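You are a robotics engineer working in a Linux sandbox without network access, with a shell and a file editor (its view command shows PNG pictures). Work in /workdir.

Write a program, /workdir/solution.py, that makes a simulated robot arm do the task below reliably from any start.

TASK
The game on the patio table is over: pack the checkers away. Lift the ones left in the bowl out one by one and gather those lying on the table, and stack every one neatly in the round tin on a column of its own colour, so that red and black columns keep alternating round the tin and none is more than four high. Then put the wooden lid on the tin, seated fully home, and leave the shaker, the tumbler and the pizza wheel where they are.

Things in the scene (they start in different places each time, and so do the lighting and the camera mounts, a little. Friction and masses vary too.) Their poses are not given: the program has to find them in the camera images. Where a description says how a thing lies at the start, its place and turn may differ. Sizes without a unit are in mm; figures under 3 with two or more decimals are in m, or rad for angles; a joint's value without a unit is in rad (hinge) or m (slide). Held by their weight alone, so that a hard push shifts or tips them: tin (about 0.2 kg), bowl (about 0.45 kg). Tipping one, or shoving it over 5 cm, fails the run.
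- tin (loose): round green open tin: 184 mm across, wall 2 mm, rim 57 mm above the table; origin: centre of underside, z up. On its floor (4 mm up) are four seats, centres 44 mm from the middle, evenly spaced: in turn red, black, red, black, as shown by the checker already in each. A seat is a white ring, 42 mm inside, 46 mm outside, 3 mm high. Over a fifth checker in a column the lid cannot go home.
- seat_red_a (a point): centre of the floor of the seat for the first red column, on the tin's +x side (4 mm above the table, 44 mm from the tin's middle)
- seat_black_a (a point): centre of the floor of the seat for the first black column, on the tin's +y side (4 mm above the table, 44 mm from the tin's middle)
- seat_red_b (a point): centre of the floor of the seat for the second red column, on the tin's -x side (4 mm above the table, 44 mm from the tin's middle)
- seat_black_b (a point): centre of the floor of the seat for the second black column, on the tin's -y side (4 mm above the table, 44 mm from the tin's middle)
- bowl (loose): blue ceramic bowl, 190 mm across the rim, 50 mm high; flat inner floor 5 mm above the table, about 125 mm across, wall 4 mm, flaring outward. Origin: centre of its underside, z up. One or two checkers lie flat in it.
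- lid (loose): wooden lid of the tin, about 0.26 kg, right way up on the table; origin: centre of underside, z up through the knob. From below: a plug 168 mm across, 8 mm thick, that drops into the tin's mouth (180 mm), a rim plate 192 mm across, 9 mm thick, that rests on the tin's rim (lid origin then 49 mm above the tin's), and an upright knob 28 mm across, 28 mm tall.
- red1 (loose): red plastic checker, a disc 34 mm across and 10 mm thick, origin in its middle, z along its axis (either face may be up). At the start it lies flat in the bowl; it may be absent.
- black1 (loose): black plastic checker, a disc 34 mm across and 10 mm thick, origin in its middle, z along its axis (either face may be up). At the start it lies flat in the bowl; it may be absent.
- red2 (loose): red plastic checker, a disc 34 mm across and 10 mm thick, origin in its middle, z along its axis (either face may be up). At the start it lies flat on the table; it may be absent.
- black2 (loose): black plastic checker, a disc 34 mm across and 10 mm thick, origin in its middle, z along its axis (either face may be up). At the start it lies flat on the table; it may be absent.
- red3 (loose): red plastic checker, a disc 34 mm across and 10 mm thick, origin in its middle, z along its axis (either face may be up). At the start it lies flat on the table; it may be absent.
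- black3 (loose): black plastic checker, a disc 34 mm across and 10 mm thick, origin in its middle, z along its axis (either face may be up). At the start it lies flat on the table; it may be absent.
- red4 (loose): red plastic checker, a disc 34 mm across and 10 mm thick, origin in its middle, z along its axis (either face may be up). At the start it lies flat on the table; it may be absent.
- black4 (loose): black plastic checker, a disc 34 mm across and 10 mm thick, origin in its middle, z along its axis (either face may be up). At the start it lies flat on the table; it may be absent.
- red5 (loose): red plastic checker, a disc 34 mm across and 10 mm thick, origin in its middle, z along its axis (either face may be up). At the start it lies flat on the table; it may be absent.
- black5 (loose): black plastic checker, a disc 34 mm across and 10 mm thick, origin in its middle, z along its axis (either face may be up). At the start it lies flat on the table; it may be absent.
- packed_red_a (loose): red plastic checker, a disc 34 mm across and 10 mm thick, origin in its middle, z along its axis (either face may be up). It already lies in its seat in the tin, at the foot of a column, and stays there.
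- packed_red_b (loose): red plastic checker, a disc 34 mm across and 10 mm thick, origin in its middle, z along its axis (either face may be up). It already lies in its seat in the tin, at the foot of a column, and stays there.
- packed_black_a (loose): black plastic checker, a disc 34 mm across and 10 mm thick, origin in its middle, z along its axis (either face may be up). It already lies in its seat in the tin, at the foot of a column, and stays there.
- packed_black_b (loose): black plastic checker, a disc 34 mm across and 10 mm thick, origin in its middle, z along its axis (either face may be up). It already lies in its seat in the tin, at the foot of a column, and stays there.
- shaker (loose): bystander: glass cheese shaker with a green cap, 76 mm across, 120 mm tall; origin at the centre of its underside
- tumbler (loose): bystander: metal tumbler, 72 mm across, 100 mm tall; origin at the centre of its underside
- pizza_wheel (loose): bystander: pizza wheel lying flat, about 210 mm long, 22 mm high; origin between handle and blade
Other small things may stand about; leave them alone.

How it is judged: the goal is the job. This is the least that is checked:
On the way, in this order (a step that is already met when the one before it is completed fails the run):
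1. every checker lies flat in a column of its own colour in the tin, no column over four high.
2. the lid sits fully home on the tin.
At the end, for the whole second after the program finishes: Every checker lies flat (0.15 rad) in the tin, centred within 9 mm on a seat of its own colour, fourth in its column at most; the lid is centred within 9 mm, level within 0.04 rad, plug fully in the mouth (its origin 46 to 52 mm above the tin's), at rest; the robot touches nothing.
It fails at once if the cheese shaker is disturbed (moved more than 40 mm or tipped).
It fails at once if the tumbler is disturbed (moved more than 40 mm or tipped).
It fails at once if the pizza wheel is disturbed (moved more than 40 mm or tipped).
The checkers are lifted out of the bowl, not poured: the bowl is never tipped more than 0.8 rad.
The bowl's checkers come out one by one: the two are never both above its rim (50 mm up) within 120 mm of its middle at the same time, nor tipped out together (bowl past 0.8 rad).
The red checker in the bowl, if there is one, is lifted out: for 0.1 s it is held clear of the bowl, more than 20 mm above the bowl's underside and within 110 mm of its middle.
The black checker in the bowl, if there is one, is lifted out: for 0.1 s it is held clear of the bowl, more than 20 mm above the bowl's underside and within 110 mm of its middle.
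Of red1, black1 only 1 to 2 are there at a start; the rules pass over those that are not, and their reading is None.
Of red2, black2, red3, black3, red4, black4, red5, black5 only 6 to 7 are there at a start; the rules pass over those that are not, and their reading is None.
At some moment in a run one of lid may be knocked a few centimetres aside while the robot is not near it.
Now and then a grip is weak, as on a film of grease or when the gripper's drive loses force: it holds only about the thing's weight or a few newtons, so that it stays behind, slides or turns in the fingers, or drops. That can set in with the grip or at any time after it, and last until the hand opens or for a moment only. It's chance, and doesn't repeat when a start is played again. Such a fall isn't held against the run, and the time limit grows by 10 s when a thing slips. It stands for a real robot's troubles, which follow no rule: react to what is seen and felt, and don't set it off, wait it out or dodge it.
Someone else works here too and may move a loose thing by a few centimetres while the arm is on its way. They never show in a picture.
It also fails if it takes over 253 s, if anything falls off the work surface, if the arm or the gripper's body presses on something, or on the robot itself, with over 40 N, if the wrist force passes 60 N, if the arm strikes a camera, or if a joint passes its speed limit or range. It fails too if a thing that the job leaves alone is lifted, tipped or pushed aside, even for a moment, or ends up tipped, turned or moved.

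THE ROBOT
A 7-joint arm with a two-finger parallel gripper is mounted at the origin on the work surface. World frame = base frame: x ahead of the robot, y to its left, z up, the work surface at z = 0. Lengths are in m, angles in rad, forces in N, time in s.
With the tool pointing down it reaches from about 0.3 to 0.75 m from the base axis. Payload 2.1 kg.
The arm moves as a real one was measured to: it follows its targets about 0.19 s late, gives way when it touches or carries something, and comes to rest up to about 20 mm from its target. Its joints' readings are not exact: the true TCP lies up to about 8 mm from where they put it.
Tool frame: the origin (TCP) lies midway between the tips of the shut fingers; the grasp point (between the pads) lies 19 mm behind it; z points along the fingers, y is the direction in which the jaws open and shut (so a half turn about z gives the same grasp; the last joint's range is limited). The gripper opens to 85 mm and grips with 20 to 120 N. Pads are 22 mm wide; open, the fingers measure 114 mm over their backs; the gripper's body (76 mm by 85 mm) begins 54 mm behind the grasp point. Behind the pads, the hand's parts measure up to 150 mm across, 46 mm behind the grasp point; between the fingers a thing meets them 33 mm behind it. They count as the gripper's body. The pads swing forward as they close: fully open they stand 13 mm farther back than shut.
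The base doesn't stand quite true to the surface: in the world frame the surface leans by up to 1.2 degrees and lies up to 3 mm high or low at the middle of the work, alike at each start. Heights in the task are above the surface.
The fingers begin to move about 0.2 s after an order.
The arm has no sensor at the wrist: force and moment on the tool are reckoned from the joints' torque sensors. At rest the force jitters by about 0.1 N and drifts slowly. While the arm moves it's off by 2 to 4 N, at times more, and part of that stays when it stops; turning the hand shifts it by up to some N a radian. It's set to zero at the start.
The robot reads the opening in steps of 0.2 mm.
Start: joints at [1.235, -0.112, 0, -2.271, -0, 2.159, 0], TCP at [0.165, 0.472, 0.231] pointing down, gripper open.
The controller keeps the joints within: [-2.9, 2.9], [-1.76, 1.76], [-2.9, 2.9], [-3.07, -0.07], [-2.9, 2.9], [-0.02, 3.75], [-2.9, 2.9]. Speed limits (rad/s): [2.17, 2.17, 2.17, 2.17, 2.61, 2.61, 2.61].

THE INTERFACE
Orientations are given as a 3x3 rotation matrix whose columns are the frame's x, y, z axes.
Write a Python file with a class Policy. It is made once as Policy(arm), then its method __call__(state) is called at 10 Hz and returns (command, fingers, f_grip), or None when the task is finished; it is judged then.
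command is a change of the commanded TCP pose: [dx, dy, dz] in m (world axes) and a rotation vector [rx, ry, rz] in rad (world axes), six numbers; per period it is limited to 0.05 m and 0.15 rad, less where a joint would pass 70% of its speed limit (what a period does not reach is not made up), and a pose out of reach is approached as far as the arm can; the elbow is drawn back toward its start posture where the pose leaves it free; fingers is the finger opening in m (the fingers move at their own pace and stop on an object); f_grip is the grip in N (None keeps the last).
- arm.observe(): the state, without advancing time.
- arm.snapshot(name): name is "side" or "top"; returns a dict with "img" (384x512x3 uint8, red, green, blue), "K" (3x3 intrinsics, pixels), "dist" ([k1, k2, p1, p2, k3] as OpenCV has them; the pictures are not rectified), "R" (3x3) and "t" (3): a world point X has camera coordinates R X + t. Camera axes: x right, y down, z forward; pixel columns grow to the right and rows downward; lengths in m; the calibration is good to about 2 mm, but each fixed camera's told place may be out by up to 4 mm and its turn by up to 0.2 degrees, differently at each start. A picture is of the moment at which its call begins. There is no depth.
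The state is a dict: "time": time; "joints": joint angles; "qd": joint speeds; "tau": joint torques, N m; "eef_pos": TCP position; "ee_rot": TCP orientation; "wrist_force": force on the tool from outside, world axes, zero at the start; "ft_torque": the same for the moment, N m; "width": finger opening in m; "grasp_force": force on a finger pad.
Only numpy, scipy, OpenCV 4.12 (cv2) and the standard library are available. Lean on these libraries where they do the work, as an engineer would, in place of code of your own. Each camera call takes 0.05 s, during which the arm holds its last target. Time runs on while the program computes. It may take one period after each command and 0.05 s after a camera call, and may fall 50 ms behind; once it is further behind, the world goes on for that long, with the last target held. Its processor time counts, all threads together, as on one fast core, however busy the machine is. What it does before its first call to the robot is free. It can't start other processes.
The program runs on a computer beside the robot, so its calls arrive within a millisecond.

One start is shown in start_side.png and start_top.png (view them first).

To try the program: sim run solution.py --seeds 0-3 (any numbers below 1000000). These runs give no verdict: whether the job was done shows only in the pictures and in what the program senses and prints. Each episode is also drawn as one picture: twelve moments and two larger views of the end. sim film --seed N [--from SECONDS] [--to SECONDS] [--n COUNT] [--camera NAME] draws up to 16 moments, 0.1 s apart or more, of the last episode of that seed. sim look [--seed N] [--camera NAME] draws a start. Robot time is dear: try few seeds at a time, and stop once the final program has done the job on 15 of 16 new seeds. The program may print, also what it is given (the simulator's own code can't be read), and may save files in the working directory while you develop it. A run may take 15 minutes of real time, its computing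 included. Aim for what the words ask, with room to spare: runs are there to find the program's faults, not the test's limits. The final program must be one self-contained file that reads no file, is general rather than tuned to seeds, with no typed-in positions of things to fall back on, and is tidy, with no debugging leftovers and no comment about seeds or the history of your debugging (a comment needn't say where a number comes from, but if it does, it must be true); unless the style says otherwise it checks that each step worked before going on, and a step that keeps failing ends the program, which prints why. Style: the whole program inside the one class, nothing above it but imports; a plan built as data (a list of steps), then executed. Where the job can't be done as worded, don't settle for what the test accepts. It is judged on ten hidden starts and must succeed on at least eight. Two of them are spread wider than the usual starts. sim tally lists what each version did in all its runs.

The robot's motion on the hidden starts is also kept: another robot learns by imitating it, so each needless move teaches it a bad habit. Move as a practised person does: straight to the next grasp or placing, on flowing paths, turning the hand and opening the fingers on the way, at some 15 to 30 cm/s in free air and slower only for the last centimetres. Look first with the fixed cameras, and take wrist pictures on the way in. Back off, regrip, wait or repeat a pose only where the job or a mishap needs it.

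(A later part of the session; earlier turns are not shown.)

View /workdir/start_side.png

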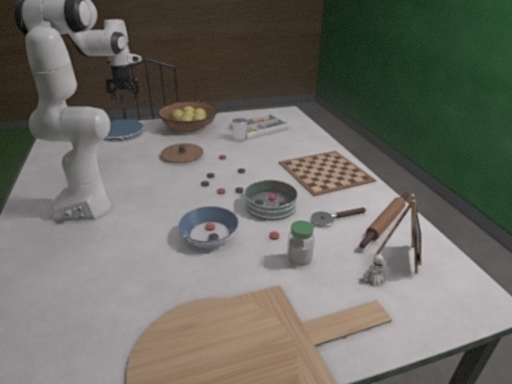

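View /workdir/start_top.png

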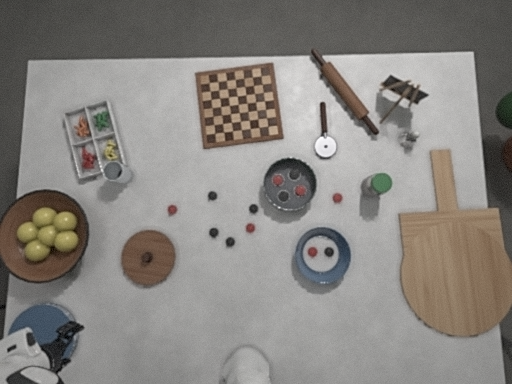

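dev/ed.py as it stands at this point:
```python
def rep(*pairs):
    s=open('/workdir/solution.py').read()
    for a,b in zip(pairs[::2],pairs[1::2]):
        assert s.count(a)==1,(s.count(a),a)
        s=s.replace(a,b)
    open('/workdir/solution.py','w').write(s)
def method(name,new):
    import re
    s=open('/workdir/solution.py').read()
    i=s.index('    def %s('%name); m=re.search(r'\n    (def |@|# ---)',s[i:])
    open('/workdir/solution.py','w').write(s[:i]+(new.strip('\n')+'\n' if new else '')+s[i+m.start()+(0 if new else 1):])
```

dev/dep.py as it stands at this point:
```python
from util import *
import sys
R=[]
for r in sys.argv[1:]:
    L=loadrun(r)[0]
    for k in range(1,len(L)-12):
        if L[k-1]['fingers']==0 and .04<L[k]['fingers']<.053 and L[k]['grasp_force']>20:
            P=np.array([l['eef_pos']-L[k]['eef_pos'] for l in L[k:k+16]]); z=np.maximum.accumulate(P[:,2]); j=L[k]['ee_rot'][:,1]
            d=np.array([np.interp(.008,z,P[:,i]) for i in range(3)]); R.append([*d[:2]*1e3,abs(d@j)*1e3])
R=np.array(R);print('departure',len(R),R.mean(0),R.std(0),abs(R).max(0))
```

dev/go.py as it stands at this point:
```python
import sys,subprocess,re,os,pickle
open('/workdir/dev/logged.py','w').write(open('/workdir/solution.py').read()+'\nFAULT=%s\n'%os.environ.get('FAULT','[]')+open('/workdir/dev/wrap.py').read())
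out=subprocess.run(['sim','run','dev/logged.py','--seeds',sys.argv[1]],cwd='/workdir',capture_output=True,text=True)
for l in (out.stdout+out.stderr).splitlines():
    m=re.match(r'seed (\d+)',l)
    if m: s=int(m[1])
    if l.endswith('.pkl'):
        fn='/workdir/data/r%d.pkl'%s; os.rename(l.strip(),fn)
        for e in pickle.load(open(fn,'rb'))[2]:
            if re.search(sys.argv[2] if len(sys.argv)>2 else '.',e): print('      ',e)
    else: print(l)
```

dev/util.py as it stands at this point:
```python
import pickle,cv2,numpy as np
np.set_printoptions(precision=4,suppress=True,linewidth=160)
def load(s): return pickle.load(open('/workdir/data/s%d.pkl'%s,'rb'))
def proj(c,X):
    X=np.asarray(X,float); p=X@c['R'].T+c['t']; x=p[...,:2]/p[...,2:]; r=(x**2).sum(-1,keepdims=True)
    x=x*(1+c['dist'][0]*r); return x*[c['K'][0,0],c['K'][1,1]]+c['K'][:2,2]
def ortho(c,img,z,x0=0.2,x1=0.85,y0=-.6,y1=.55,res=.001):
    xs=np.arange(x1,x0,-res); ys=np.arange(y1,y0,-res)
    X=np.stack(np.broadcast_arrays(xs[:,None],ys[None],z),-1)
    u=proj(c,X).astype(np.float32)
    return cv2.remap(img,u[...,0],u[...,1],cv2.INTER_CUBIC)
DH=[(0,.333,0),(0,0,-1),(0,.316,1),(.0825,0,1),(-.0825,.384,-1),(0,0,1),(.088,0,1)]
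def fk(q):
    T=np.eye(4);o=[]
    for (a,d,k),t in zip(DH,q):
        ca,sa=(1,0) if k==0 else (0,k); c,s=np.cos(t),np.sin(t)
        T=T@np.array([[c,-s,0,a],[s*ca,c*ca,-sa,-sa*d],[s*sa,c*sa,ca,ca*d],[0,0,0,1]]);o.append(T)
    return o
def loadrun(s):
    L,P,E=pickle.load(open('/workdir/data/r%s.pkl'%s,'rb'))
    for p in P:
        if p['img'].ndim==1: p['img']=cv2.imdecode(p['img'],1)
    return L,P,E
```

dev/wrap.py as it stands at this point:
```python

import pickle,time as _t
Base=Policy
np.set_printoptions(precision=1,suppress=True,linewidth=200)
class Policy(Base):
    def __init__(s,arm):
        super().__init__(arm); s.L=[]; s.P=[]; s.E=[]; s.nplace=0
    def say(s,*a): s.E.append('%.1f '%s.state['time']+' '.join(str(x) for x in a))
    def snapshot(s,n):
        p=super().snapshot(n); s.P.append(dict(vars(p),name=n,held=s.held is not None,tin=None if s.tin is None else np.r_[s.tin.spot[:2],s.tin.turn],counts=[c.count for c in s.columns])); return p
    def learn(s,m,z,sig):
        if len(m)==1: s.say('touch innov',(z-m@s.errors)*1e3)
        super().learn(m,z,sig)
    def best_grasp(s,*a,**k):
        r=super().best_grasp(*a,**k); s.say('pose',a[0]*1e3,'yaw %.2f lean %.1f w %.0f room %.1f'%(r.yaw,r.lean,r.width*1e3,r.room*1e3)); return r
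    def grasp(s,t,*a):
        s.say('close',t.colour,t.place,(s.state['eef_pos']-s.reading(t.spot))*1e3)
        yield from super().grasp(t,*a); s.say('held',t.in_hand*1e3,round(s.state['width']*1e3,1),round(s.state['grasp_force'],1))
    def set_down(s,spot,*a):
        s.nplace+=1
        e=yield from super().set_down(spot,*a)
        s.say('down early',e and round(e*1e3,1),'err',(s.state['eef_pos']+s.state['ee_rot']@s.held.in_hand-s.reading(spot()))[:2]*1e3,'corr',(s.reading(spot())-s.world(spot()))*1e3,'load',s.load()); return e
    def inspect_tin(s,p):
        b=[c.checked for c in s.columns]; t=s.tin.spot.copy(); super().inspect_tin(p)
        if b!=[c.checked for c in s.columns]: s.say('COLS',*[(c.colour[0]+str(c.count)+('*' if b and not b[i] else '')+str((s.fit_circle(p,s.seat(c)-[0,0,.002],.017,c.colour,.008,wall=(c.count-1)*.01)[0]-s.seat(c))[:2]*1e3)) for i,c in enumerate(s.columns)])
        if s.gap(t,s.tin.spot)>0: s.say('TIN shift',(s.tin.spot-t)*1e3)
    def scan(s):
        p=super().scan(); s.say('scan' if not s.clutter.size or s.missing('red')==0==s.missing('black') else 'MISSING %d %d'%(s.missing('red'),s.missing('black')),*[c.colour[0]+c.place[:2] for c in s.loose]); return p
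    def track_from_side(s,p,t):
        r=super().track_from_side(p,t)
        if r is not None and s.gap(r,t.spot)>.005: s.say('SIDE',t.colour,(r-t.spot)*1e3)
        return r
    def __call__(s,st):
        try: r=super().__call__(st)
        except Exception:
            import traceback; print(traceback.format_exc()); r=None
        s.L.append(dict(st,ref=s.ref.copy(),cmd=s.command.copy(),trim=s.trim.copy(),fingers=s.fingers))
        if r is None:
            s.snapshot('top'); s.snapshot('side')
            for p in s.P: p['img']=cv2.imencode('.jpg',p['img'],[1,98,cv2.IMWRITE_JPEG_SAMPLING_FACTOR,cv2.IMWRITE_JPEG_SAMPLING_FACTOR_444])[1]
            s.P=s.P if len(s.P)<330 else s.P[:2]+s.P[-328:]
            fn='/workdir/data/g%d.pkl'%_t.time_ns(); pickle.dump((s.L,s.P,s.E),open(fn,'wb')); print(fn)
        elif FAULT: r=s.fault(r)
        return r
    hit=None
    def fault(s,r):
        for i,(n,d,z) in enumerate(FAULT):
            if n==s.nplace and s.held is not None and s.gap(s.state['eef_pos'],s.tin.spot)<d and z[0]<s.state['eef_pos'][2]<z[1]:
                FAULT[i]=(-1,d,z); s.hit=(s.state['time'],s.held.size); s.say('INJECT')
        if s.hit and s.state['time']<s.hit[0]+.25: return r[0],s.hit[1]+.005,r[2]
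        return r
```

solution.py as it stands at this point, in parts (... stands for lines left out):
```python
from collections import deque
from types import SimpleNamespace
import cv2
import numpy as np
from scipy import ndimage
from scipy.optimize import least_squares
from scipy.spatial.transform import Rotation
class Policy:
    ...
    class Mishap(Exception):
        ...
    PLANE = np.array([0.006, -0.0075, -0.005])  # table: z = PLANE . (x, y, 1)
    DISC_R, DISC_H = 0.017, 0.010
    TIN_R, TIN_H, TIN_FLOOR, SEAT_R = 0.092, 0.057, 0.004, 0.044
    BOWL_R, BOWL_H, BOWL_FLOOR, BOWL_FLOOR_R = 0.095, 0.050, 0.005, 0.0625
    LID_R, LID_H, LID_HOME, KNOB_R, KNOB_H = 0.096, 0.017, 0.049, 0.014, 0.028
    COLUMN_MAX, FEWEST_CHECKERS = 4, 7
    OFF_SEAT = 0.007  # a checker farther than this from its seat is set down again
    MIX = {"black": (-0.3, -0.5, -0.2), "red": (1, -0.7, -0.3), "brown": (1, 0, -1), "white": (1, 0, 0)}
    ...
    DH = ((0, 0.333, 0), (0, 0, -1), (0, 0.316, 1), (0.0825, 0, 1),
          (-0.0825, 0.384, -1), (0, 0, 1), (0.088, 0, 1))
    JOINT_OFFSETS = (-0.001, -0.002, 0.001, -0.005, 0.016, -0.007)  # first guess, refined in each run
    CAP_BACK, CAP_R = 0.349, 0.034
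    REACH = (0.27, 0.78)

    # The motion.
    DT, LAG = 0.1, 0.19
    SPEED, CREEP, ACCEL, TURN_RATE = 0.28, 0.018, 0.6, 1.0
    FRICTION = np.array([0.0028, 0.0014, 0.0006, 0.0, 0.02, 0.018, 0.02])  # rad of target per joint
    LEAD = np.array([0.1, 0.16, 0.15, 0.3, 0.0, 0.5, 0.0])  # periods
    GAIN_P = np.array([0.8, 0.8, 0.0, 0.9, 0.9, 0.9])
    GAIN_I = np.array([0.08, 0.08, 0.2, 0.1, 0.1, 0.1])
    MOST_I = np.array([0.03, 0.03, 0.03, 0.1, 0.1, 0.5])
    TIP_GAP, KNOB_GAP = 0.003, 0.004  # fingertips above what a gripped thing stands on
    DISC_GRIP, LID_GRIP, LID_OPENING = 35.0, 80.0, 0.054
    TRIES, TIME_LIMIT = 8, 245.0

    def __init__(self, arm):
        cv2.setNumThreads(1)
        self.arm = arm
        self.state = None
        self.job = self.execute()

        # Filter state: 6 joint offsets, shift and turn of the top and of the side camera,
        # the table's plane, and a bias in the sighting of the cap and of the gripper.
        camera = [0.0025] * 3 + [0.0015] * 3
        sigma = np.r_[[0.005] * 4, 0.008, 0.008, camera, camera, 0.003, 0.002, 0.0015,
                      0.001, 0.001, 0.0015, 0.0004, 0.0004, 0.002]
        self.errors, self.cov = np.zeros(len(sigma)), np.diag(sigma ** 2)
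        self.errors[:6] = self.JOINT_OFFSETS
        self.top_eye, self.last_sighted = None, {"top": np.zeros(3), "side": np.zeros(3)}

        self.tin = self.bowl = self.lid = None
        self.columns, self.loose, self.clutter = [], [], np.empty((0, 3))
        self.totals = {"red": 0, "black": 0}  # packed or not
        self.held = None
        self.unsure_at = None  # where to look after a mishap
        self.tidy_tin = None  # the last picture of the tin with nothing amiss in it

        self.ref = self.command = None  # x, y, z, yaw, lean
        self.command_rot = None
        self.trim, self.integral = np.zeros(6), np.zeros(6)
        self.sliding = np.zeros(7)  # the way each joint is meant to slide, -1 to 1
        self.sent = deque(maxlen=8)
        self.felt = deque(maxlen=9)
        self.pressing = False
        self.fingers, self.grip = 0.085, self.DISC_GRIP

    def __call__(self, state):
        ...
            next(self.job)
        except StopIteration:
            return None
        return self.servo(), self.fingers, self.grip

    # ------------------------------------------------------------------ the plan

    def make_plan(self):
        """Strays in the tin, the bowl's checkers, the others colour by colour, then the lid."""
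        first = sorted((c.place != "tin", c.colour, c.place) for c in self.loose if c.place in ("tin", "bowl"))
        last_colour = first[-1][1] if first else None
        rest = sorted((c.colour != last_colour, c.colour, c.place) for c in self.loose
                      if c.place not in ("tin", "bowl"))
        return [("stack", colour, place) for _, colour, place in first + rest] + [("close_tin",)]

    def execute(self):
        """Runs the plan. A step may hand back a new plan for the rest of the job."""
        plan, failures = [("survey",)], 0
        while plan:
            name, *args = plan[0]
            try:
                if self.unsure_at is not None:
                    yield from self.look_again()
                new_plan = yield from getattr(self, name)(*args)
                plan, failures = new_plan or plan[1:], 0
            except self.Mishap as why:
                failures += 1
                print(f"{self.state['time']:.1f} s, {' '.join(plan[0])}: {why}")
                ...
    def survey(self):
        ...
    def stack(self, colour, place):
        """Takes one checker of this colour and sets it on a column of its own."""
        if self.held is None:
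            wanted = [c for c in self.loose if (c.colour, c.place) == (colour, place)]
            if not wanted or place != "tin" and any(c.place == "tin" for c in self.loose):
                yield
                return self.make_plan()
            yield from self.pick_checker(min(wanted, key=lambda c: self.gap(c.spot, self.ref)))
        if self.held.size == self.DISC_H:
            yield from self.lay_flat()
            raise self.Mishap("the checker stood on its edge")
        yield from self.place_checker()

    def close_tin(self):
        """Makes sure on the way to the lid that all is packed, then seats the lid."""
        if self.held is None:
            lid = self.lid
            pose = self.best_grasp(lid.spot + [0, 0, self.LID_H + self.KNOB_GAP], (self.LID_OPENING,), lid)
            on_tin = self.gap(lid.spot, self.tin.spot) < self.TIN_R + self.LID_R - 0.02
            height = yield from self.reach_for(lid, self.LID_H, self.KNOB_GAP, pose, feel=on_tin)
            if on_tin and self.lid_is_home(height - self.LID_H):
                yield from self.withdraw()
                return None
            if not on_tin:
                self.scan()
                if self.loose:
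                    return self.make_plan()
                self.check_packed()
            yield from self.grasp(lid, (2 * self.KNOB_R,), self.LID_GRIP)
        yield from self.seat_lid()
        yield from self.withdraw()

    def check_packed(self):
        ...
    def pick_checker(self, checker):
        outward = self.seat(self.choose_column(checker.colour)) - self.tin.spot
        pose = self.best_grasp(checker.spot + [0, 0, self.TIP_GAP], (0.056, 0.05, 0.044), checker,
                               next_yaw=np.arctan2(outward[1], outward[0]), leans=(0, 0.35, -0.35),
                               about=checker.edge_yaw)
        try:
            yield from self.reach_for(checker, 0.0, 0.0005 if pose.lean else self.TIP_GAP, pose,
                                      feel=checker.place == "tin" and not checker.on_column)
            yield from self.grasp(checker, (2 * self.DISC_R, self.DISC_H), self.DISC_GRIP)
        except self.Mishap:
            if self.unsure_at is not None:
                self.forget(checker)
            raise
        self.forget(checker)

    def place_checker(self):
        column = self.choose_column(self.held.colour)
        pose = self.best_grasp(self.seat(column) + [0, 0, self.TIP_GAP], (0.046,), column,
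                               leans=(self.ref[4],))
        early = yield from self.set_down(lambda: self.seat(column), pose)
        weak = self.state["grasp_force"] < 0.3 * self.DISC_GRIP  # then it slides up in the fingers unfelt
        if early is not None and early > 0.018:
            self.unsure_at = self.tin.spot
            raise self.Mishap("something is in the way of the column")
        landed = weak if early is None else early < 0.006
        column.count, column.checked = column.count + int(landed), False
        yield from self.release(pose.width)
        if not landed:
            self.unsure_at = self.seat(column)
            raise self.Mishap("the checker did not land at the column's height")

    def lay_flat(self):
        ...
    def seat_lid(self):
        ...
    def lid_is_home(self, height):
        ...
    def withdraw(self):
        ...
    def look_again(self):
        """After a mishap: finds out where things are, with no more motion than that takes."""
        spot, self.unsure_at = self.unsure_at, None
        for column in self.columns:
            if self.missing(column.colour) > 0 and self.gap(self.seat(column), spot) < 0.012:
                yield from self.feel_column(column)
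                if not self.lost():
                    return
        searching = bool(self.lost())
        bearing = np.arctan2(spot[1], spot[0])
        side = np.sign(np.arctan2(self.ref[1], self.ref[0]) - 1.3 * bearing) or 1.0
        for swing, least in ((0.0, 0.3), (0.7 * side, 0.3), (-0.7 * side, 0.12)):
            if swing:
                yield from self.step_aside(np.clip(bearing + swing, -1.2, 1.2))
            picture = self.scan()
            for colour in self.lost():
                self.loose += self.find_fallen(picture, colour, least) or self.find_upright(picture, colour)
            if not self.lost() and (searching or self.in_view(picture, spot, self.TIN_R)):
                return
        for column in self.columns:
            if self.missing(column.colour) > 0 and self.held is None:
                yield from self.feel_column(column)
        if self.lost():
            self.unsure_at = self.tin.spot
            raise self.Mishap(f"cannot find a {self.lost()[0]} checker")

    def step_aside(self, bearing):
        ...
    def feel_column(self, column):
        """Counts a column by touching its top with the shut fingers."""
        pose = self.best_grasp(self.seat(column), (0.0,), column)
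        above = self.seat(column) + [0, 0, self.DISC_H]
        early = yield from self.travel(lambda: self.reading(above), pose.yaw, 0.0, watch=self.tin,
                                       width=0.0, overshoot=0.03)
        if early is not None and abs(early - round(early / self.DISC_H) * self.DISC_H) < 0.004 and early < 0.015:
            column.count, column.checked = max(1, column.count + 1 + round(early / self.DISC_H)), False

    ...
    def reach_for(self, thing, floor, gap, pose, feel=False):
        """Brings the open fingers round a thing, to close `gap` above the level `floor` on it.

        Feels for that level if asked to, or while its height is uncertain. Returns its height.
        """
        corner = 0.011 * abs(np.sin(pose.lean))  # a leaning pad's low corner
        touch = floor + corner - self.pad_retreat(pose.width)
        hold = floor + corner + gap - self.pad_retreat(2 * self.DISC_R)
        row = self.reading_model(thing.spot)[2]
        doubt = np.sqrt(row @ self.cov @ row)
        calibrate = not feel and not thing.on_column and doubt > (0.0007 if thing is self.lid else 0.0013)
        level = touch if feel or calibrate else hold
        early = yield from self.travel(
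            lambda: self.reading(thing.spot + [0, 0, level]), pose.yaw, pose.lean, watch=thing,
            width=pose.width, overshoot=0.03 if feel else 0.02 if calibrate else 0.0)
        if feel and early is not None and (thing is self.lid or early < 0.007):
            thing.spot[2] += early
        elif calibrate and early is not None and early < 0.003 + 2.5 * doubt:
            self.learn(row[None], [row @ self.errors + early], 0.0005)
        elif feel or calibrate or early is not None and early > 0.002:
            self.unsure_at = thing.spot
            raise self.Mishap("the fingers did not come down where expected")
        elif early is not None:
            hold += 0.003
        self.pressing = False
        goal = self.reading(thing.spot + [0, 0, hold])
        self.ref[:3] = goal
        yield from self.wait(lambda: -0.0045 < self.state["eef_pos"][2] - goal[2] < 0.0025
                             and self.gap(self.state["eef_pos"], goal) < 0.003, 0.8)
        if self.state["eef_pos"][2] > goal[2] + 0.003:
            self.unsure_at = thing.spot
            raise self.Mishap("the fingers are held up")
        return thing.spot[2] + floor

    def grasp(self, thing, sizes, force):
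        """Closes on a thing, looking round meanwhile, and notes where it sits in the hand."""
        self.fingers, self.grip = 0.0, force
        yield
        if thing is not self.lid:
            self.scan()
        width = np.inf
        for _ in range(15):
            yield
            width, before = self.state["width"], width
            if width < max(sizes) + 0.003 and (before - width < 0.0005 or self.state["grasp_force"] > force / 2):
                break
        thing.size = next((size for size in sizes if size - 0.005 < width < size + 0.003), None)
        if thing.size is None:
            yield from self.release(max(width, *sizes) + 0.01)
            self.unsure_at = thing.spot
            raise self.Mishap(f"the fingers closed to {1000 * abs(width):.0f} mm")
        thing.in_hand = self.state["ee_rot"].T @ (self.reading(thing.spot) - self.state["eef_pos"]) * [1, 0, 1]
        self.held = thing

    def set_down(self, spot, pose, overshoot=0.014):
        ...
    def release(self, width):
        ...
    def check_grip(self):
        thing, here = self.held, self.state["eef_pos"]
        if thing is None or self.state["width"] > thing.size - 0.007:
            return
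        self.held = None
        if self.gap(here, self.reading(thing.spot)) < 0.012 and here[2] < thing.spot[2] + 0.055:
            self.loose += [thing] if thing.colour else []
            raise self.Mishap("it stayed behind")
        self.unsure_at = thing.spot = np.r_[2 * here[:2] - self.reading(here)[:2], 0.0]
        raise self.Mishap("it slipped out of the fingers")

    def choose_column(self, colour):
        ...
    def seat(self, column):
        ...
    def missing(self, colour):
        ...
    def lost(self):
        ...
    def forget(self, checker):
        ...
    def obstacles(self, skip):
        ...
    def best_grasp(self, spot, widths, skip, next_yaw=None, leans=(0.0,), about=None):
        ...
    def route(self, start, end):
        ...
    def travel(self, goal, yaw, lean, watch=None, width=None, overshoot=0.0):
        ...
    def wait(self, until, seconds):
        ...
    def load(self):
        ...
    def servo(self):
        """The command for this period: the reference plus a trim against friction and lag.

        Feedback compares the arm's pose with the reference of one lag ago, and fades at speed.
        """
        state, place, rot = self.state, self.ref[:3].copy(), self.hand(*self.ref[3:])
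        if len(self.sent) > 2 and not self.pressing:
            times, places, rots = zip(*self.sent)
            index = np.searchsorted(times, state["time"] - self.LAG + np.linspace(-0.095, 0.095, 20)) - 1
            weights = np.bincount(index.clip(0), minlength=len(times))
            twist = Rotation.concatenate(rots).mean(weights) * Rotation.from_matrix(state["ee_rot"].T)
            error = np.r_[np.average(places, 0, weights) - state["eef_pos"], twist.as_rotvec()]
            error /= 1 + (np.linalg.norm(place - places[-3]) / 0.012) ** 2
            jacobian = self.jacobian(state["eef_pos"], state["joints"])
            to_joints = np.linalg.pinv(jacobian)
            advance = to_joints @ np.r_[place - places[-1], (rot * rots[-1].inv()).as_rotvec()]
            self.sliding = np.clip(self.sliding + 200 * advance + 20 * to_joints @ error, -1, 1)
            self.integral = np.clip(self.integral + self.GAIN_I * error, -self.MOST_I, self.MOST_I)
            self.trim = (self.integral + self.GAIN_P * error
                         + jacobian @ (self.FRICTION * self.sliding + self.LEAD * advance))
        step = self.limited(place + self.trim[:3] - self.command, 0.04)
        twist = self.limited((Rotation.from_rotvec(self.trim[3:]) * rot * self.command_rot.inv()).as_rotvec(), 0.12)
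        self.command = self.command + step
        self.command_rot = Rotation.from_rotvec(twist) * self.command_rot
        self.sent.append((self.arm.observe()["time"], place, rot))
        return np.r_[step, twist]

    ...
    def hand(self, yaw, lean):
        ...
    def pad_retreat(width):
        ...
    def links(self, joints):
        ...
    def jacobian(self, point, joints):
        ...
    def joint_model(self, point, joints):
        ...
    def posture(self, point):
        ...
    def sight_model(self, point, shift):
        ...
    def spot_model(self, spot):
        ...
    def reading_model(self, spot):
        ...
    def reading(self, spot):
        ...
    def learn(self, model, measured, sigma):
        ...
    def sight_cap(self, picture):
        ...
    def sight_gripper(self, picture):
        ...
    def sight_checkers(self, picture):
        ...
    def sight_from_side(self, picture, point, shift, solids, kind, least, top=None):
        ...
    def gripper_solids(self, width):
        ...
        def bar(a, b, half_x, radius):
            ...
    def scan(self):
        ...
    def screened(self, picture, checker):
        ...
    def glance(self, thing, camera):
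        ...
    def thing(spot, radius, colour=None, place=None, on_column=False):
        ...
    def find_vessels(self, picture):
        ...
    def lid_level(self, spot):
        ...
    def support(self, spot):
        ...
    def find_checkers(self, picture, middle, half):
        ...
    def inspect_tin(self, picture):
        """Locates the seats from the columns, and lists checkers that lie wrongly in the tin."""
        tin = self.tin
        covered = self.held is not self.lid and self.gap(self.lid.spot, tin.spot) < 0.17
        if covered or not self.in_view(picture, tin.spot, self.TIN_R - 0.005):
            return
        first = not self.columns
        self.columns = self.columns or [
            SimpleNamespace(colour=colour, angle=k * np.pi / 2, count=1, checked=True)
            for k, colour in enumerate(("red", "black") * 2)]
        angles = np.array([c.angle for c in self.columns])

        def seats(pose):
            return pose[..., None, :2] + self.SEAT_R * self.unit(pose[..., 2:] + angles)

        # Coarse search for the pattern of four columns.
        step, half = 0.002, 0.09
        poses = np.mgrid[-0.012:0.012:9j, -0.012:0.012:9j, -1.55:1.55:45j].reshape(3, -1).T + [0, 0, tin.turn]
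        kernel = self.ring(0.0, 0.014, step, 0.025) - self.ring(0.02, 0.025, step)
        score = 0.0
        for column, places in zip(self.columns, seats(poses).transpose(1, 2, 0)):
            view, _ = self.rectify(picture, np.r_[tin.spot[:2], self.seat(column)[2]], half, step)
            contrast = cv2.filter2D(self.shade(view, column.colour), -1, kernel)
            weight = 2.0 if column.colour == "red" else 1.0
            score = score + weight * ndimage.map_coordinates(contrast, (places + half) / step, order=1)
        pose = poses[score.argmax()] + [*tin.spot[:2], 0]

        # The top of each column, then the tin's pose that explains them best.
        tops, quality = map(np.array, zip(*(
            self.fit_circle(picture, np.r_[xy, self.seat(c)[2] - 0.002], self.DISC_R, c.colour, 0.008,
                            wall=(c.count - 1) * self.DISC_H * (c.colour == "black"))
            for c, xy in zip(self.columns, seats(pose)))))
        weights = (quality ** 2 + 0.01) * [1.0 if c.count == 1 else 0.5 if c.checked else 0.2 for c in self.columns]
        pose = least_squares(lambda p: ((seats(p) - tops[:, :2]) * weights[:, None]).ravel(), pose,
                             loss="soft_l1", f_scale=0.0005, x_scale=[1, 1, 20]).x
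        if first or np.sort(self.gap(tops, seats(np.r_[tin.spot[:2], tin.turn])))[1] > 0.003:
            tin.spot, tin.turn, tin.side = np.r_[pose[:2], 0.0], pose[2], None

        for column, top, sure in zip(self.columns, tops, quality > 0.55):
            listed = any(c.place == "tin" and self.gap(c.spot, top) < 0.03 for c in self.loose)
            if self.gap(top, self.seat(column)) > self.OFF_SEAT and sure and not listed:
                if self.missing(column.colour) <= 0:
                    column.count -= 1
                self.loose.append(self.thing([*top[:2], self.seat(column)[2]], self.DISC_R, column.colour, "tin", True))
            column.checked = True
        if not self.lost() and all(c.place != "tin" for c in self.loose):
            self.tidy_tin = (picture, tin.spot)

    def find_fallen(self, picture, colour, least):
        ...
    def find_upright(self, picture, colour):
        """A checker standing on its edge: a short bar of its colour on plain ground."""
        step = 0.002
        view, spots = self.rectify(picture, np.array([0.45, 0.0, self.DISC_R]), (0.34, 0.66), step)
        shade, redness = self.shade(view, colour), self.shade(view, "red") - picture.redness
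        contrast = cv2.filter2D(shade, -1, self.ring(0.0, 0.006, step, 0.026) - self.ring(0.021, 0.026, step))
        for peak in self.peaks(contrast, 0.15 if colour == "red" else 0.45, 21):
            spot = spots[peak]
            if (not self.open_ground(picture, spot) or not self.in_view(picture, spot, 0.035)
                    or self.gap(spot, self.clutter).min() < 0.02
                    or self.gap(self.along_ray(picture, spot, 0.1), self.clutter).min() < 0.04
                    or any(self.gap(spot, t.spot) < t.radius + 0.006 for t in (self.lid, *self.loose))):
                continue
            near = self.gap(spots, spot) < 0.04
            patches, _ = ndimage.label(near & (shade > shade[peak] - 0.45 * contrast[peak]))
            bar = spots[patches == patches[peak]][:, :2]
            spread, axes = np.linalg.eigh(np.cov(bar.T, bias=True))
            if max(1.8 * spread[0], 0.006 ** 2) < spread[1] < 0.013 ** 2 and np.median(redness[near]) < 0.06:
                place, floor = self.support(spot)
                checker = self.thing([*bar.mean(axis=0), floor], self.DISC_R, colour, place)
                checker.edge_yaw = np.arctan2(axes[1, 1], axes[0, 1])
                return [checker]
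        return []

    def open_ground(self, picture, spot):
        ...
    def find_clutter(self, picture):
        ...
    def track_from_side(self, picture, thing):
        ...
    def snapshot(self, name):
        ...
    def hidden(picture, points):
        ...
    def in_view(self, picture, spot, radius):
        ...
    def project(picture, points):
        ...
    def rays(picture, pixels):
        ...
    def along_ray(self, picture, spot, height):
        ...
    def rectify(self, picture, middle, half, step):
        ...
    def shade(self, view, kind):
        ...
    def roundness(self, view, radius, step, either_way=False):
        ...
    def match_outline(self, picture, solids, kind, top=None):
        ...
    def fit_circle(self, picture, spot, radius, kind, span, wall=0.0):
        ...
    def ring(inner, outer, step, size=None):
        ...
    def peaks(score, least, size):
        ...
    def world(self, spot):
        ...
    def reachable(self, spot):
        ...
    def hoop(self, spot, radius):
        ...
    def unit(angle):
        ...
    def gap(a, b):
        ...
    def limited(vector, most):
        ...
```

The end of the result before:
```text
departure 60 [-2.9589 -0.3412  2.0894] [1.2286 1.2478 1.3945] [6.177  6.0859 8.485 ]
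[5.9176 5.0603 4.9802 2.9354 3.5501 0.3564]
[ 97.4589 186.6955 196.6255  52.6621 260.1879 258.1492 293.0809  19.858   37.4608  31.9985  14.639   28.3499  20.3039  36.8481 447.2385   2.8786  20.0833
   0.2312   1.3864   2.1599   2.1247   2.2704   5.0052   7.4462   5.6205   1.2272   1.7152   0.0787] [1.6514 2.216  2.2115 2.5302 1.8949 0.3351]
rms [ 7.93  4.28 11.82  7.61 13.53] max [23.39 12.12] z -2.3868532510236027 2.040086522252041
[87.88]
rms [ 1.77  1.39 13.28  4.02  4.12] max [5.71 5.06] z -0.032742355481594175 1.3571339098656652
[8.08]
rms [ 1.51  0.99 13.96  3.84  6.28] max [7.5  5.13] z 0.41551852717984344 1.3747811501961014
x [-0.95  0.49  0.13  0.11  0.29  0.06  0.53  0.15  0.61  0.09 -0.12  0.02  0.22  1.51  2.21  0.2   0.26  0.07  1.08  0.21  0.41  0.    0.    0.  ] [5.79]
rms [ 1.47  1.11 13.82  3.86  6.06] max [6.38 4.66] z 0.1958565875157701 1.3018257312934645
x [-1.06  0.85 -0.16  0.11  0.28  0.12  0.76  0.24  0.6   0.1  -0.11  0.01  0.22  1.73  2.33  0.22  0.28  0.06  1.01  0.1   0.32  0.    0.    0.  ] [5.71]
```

```bash
cd /workdir/dev; python3 - <<'E'
from ed import *
rep('TIP_GAP, KNOB_GAP = 0.003,','TIP_GAP, KNOB_GAP = 0.0035,','lambda: -0.0045 <','lambda: -0.004 <',
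'landed = weak if early is None else early < 0.006','landed = weak if early is None or early < -0.006 else early < 0.006',
'''                self.loose += self.find_fallen(picture, colour, least) or self.find_upright(picture, colour)
''','''                self.loose += self.find_fallen(picture, colour, least)
                if swing and self.missing(colour) > 0:
                    self.loose += self.find_upright(picture, colour)
''',
'''            if max(1.8 * spread[0], 0.006 ** 2) < spread[1] < 0.013 ** 2 and np.median(redness[near]) < 0.06:''',
'''            plain = np.percentile(abs(redness[near]), 60) < 0.05 and np.median(view[near]) > 0.6 * np.median(view)
            if plain and max(1.8 * spread[0], 0.006 ** 2) < spread[1] < 0.013 ** 2:''',
'''                    or self.gap(spot, self.clutter).min() < 0.02
''','''                    or self.gap(spot, np.vstack([self.clutter, *self.empty_spots])).min() < 0.02
''','''        for column in self.columns:
            distance = self.gap(spots, self.seat(column))
            if column.colour == colour:
                contrast[distance < 0.022] = 0
''','''        for spot in self.empty_spots:
            contrast[self.gap(spots, spot) < 0.01] /= 2
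        for column in self.columns:
            distance = self.gap(spots, self.seat(column))
            if column.colour == colour:
                contrast[distance < 0.022] = 0
''','''        if thing.size is None:
''','''        if thing.size is None:
            self.empty_spots += [thing.spot] if width < 0.005 else []
''','''        self.held = None
        self.unsure_at = None''','''        self.held = None
        self.empty_spots = []  # where the fingers have closed on nothing
        self.unsure_at = None''',
'''        if not self.lost() and all(c.place != "tin" for c in self.loose):
            self.tidy_tin = (picture, tin.spot)
''','''        if self.lost() or any(map(self.astray, self.loose)):
            return
        # Only red is looked for unprompted: a column's shadow passes for a black checker.
        fallen = [] if first else self.find_fallen(picture, "red", 0.3)
        for checker in fallen:
            tall = [c for c in self.columns if c.colour == "red" and c.count > 1]
            if tall:
                min(tall, key=lambda c: self.gap(self.seat(c), checker.spot)).count -= 1
            self.loose.append(checker)
        if not fallen:
            self.tidy_tin = (picture, tin.spot)
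''',
'''            if not wanted or place != "tin" and any(c.place == "tin" for c in self.loose):
''','''            if not wanted or place != "astray" and any(map(self.astray, self.loose)):
''','if (c.colour, c.place) == (colour, place)]','if (c.colour, self.source(c)) == (colour, place)]',
'''        self.forget(checker)

    def place_checker''','''        self.forget(checker)

    def place_checker''',
'''        try:
            yield from self.reach_for(checker''','''        if checker.place == "tin":
            for column in self.columns:
                column.brushed |= column.count > 1 and self.gap(self.seat(column), checker.spot) < 0.055
        try:
            yield from self.reach_for(checker''',', checked=True)',', checked=True, brushed=False)',
'''        column.count, column.checked = column.count + int(landed), False
''','''        column.count, column.checked, column.brushed = column.count + int(landed), False, False
''','''        if self.held is None:
            lid = self.lid
''','''        if self.held is None:
            for column in self.columns:
                if column.brushed and column.colour == "black":
                    yield from self.feel_column(column)
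            lid = self.lid
''','''        above = self.seat(column) + [0, 0, self.DISC_H]
''','''        above, column.brushed = self.seat(column) + [0, 0, self.DISC_H], False
''')
method('make_plan','''
    def make_plan(self):
        """Checkers gone astray, the bowl's, the others colour by colour, then the lid."""
        jobs = [(self.source(c), c.colour) for c in self.loose]
        first = sorted(job for job in jobs if job[0] != "table")
        last_colour = first[-1][1] if first else None
        rest = sorted((job for job in jobs if job[0] == "table"), key=lambda job: (job[1] != last_colour, job))
        return [("stack", colour, place) for place, colour in first + rest] + [("close_tin",)]

    def source(self, checker):
        return "astray" if self.astray(checker) else checker.place

    @staticmethod
    def astray(checker):
        return checker.place in ("tin", "lid") or checker.edge_yaw is not None
''')
E
cat >> dep.py <<'E'
import re
D=np.array([np.array(re.search(r'err \[(.*?)\]',e)[1].split(),float) for r in sys.argv[1:] for e in loadrun(r)[2] if 'down early' in e]);print('arrival',D.mean(0),D.std(0),abs(D).max(0))
E
F='INJ|early (None|[3-9])|[1-9].. TIN|MISS|room (-|[0-3]\.)|lean -?0.3|ti$|touch'; python3 dep.py 6 7 8; python3 go.py 6-8 "$F" | grep -v -e drawn; python3 dep.py 6 7 8; cp ../solution.py solA.py; python3 - <<'E'
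from ed import *
rep('[0.0028, 0.0014, 0.0006, 0.0, 0.02, 0.018, 0.02]','[0.0018, 0.0, 0.0004, 0.002, 0.018, 0.021, 0.02]','[0.1, 0.16, 0.15, 0.3, 0.0, 0.5, 0.0]','[0.18, 0.25, 0.1, 0.9, 0.1, 0.4, 0.0]','[0.8, 0.8, 0.0, 0.9, 0.9, 0.9]','[0.75, 0.75, 0.1, 0.7, 0.7, 0.7]','[0.08, 0.08, 0.2, 0.1, 0.1, 0.1]','[0.07, 0.07, 0.17, 0.07, 0.07, 0.1]','+ 20 * to_joints','+ 12 * to_joints')
E
python3 go.py 6-8 "$F"| grep -v -e drawn; python3 dep.py 6 7 8
```

```text
departure 28 [-3.1636 -0.5753  2.2575] [1.4034 1.5699 1.6645] [6.177  6.0859 8.485 ]
arrival [-0.2167 -0.12  ] [1.1654 1.3045] [2.5 2.3]
seed 6: ran (81.15 s, 0.75 s of it while the program computed)
  peaks (forces smoothed over 0.04 s; joint_speed as a share of its limit): {'wrist_N': 7.25, 'joint_speed': 0.43}; upsets: ['lid knocked at 7.7 s']
  printed:
    Done: columns of [4, 3, 3, 3], lid home.
       6.5 touch innov [0.6]
       73.0 touch innov [1.]
seed 7: ran (88.29 s, 0.99 s of it while the program computed)
  peaks (forces smoothed over 0.04 s; joint_speed as a share of its limit): {'wrist_N': 6.54, 'joint_speed': 0.51}; upsets: ['lid knocked at 12.3 s']
  printed:
    Done: columns of [3, 3, 4, 3], lid home.
       3.9 touch innov [0.]
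       43.4 touch innov [-1.1]
       75.1 touch innov [0.7]
seed 8: ran (80.52 s, 0.82 s of it while the program computed)
  peaks (forces smoothed over 0.04 s; joint_speed as a share of its limit): {'wrist_N': 9.37, 'joint_speed': 0.47}; upsets: ['red2 was moved 16 mm at 8.0 s', 'lid knocked at 24.7 s']
  printed:
    Done: columns of [4, 3, 3, 3], lid home.
       5.8 touch innov [1.5]
       71.6 touch innov [1.2]
3 run
departure 26 [-2.0891 -0.3244  1.4821] [1.1937 0.8151 0.9756] [5.1745 1.892  5.0875]
arrival [ 0.1969 -0.3156] [1.1411 1.3314] [2.7 3.3]
seed 6: ran (91.79 s, 0.89 s of it while the program computed)
  peaks (forces smoothed over 0.04 s; joint_speed as a share of its limit): {'wrist_N': 9.4, 'joint_speed': 0.44}; upsets: ['lid knocked at 7.7 s']
  printed:
    23.3 s, stack red table: the fingers did not come down where expected
    51.1 s, stack red table: the checker did not land at the column's height
    Done: columns of [3, 3, 4, 3], lid home.
       6.5 touch innov [0.4]
       23.3 MISSING 1 0 rta rta rta bta bta bta
       25.3 TIN shift [1.1 0.7 0. ]
       31.7 pose [445.2  85.4   3.5] yaw -0.13 lean 0.0 w 56 room 2.2
       48.6 TIN shift [ 3.2 -0.7  0. ]
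       50.8 down early None err [1.6 0.1] corr [ 6.6 -0.2  1.9] load [ 0.1  0.2  0.5  0.1  0.  -0.1]
       53.4 TIN shift [-1.5  2.9  0. ]
       53.4 pose [535.4 114.7   3.5] yaw -1.39 lean 0.0 w 56 room 1.7
       62.6 TIN shift [ 0.4 -6.5  0. ]
       83.5 touch innov [0.7]
seed 7: ran (90.54 s, 1.04 s of it while the program computed)
  peaks (forces smoothed over 0.04 s; joint_speed as a share of its limit): {'wrist_N': 5.62, 'joint_speed': 0.5}; upsets: ['lid knocked at 12.3 s']
  printed:
    70.6 s, stack black table: the checker did not land at the column's height
    Done: columns of [3, 3, 4, 3], lid home.
       4.0 touch innov [-0.6]
       42.6 touch innov [-1.2]
       70.4 MISSING 0 1
       77.4 touch innov [0.6]
seed 8: ran (164.5 s, 1.15 s of it while the program computed)
  peaks (forces smoothed over 0.04 s; joint_speed as a share of its limit): {'wrist_N': 14.36, 'joint_speed': 0.42}; upsets: ['red2 was moved 16 mm at 8.2 s', 'lid knocked at 24.7 s']
  printed:
    22.7 s, stack red table: the fingers closed to 2 mm
    29.4 s, stack black astray: the fingers closed to 13 mm
    29.9 s, stack black astray: the tin was moved
    37.6 s, stack black astray: the fingers closed to 41 mm
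    43.5 s, stack black astray: the fingers closed to 0 mm
    46.4 s, stack black astray: something beside the target was moved
    92.4 s, stack red table: the checker did not land at the column's height
    102.4 s, stack red astray: the fingers closed to 0 mm
    111.6 s, stack red astray: the fingers did not come down where expected
    118.4 s, stack red astray: the fingers closed to 0 mm
    128.2 s, stack red astray: the fingers closed to 0 mm
    137.9 s, stack red astray: the fingers closed to 0 mm
    146.9 s, stack red astray: the fingers did not come down where expected
    153.7 s, stack red astray: the fingers closed to 0 mm
    162.6 s, stack red astray: the fingers did not come down where expected
    Stopping: this step failed 8 times.
       5.9 touch innov [2.5]
       22.7 MISSING 1 0 bta rta rta rta bta bta
       25.1 TIN shift [ 0.1 11.4  0. ]
       25.1 scan rta rta rta rta bta bta bta bti
       25.4 pose [599.4   3.3  17.5] yaw -0.87 lean 0.0 w 56 room -0.6
       29.9 MISSING 0 1 rta bta rta rta rta bta bta
       32.2 TIN shift [-1.5 -1.2  0. ]
       32.2 scan rta rta rta rta bta bta bta bti bti
       32.2 pose [587.2  -9.3   7.5] yaw -0.50 lean 0.0 w 56 room -0.6
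       39.9 pose [661.8 -48.   17.5] yaw -0.39 lean 0.0 w 56 room -0.7
       42.4 MISSING 0 -1 rta rta bta bti rta rta bta bta
       43.0 MISSING 0 -1 rta rta bta bti rta rta bta bta
       46.0 TIN shift [ 4.  13.7  0. ]
       46.0 scan rta rta rta rta bta bta bta bti bti
       46.0 pose [586.3 -12.   17.5] yaw -0.34 lean 0.0 w 56 room -0.7
       46.4 pose [586.3 -12.   17.5] yaw -0.34 lean 0.0 w 56 room -0.6
       52.7 pose [662.5 -49.    7.5] yaw -0.31 lean 0.0 w 56 room -0.7
       61.0 TIN shift [1.1 4.4 0. ]
       61.0 scan bta rta rta rta rta bta bta rti
       61.4 TIN shift [ 0.6 -0.7  0. ]
       61.9 TIN shift [-0.2  0.1  0. ]
       64.8 pose [611.1 -26.2   7.5] yaw 0.52 lean 0.0 w 44 room 1.8
       72.2 pose [505.  -46.6   3.5] yaw 0.31 lean 0.0 w 56 room -1.9
       92.2 MISSING 1 0 rta bta bta
       95.2 MISSING 1 0 rta bta bta
       97.7 TIN shift [7.3 5.2 0. ]
       97.7 scan rta bta bta rti
       97.9 pose [626.3  39.3  27.5] yaw 1.18 lean 0.0 w 56 room -0.6
       106.0 MISSING 2 0 rta bta bta
       108.5 MISSING 1 0 rta bta bta rti
       108.5 pose [614.7   3.5   7.5] yaw 0.57 lean 0.0 w 44 room -1.3
       111.6 MISSING 1 0 rta rti bta bta
       114.1 TIN shift [0.1 2.5 0. ]
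       114.1 scan rti rta bta bta rti
       114.1 pose [595.2 -52.2  37.5] yaw 0.63 lean 0.0 w 56 room -0.7
       121.4 MISSING 1 0 rti rta bta bta
       123.8 scan rti rta bta bta rti
       123.8 pose [626.7  41.   17.5] yaw 0.95 lean 0.0 w 50 room -0.6
       131.2 MISSING 1 0 rti rta bta bta
       133.7 MISSING 1 0 rti rta bta bta
       133.7 pose [592.4 -52.2  37.5] yaw 0.95 lean 0.0 w 56 room -0.7
       141.2 MISSING 1 0 rta rti bta bta
       143.6 TIN shift [-2.2 -0.6  0. ]
       143.6 scan rti rta bta bta rti
       143.6 pose [613.4   2.6   7.5] yaw 0.40 lean 0.0 w 44 room -1.0
       146.9 MISSING 1 0 rti rta bta bta
       149.4 MISSING 1 0 rti rta bta bta
       149.4 pose [588.4 -53.8  37.5] yaw 0.55 lean 0.0 w 56 room -0.7
       156.9 MISSING 1 0 rta rti bta bta
       159.3 scan rti rta bta bta rti
       159.3 pose [612.3   3.7   7.5] yaw 0.41 lean 0.0 w 44 room 0.3
3 run
departure 31 [-5.484  -0.7909  3.7244] [1.5021 1.0748 2.1427] [10.9233  2.5012 10.6232]
arrival [ 0.8031 -0.1906] [0.9157 1.2788] [2.5 3.4]
```

```bash
cd /workdir/dev; cp solA.py ../solution.py; cat ../solution.py - > mime.py <<'E'

import pickle,time
Base=Policy
class Policy(Base):
    def glance(s,*a): s.arm.snapshot('side')
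    def execute(s):
        yield from s.survey()
        rng=np.random.default_rng(time.time_ns()); F0,L0=s.FRICTION.copy(),s.LEAD.copy(); out=[]; prev=None
        for i in range(26):
            v=rng.uniform(-1,1,6)
            s.FRICTION=F0+np.array([0,v[0]*.001,0,v[1]*.0012,0,v[2]*.006,0]); s.LEAD=L0+np.array([0,v[3]*.2,0,v[4]*.3,0,v[5]*.3,0])
            c=s.loose[i%len(s.loose)]; col=s.columns[i%4]
            for sp,sk in((c.spot+[0,0,.014],c),(s.seat(col)+[0,0,.012],col)):
                g=s.best_grasp(sp,(.046,),sk); e=s.reading(sp); T=[s.state['eef_pos']]
                for _ in s.travel(lambda:e,g.yaw,0,watch=c,width=.01): yield; T.append(s.state['eef_pos'])
                for _ in range(4): yield; T.append(s.state['eef_pos'])
                out.append((v,e,np.array(T),sk is col))
        pickle.dump(out,open('/workdir/data/m%d.pkl'%time.time_ns(),'wb'))
E
cd ..; sim run dev/mime.py --seeds 6-8 | grep seed; cd dev; cat > mfit.py <<'E'
from util import *
import glob
np.set_printoptions(precision=2)
V=[];Y=[]
for f in glob.glob('../data/m1*.pkl'):
    for v,e,T,tin in pickle.load(open(f,'rb'))[1:]:
        u=np.r_[e[:2]/np.hypot(*e[:2]),0];u0=np.r_[T[0,:2]/np.hypot(*T[0,:2]),0];k=T[:,2].argmax()
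        a=T[:k]-T[0];b=(T[k:]-e)[::-1]
        Y.append(np.r_[np.interp([.008,.02],np.maximum.accumulate(a[:,2]),a@u0),np.interp([.02,.01,.002],np.maximum.accumulate(b[:,2]),b@u),tin]);V.append(np.r_[1,v])
V=np.array(V);Y=np.array(Y);tin=Y[:,5]>0;Y=Y[:,:5]*1e3
C=np.c_[np.linalg.lstsq(V[~tin],Y[~tin,:2])[0],np.linalg.lstsq(V,Y[:,2:])[0]];print(C,(Y-V@C)[~tin].std(0))
x=np.linalg.lstsq(np.r_[C[1:].T,np.eye(6)*.5],np.r_[-C[0],np.zeros(6)])[0];print(x,x*[1,1.2,6,.2,.3,.3],np.r_[1,x]@C)
E
python3 mfit.py
```

```text
seed 6: ran (191.0 s, 0.05 s of it while the program computed)
seed 7: ran (186.97 s, 0.07 s of it while the program computed)
seed 8: ran (184.46 s, 0.06 s of it while the program computed)
seed 6 drawn, picture: /workdir/pics/film_62_6.png
seed 7 drawn, picture: /workdir/pics/film_62_7.png
seed 8 drawn, picture: /workdir/pics/film_62_8.png
[[-1.35 -1.11  0.21 -0.36 -0.39]
 [ 0.49  0.4   0.3   0.07 -0.11]
 [-0.03 -0.18 -0.21  0.    0.14]
 [-2.07 -2.03  1.27  1.14  0.55]
 [ 0.25  0.58 -1.31 -0.75 -0.17]
 [ 0.07 -0.2  -0.03 -0.14  0.11]
 [-1.3  -1.65  1.38  0.72 -0.11]] [1.49 1.63 2.81 2.15 1.37]
[ 0.39  0.18 -0.08 -0.7  -0.06 -0.74] [ 0.39  0.22 -0.45 -0.14 -0.02 -0.22] [-0.23 -0.02  0.09 -0.42 -0.25]
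```

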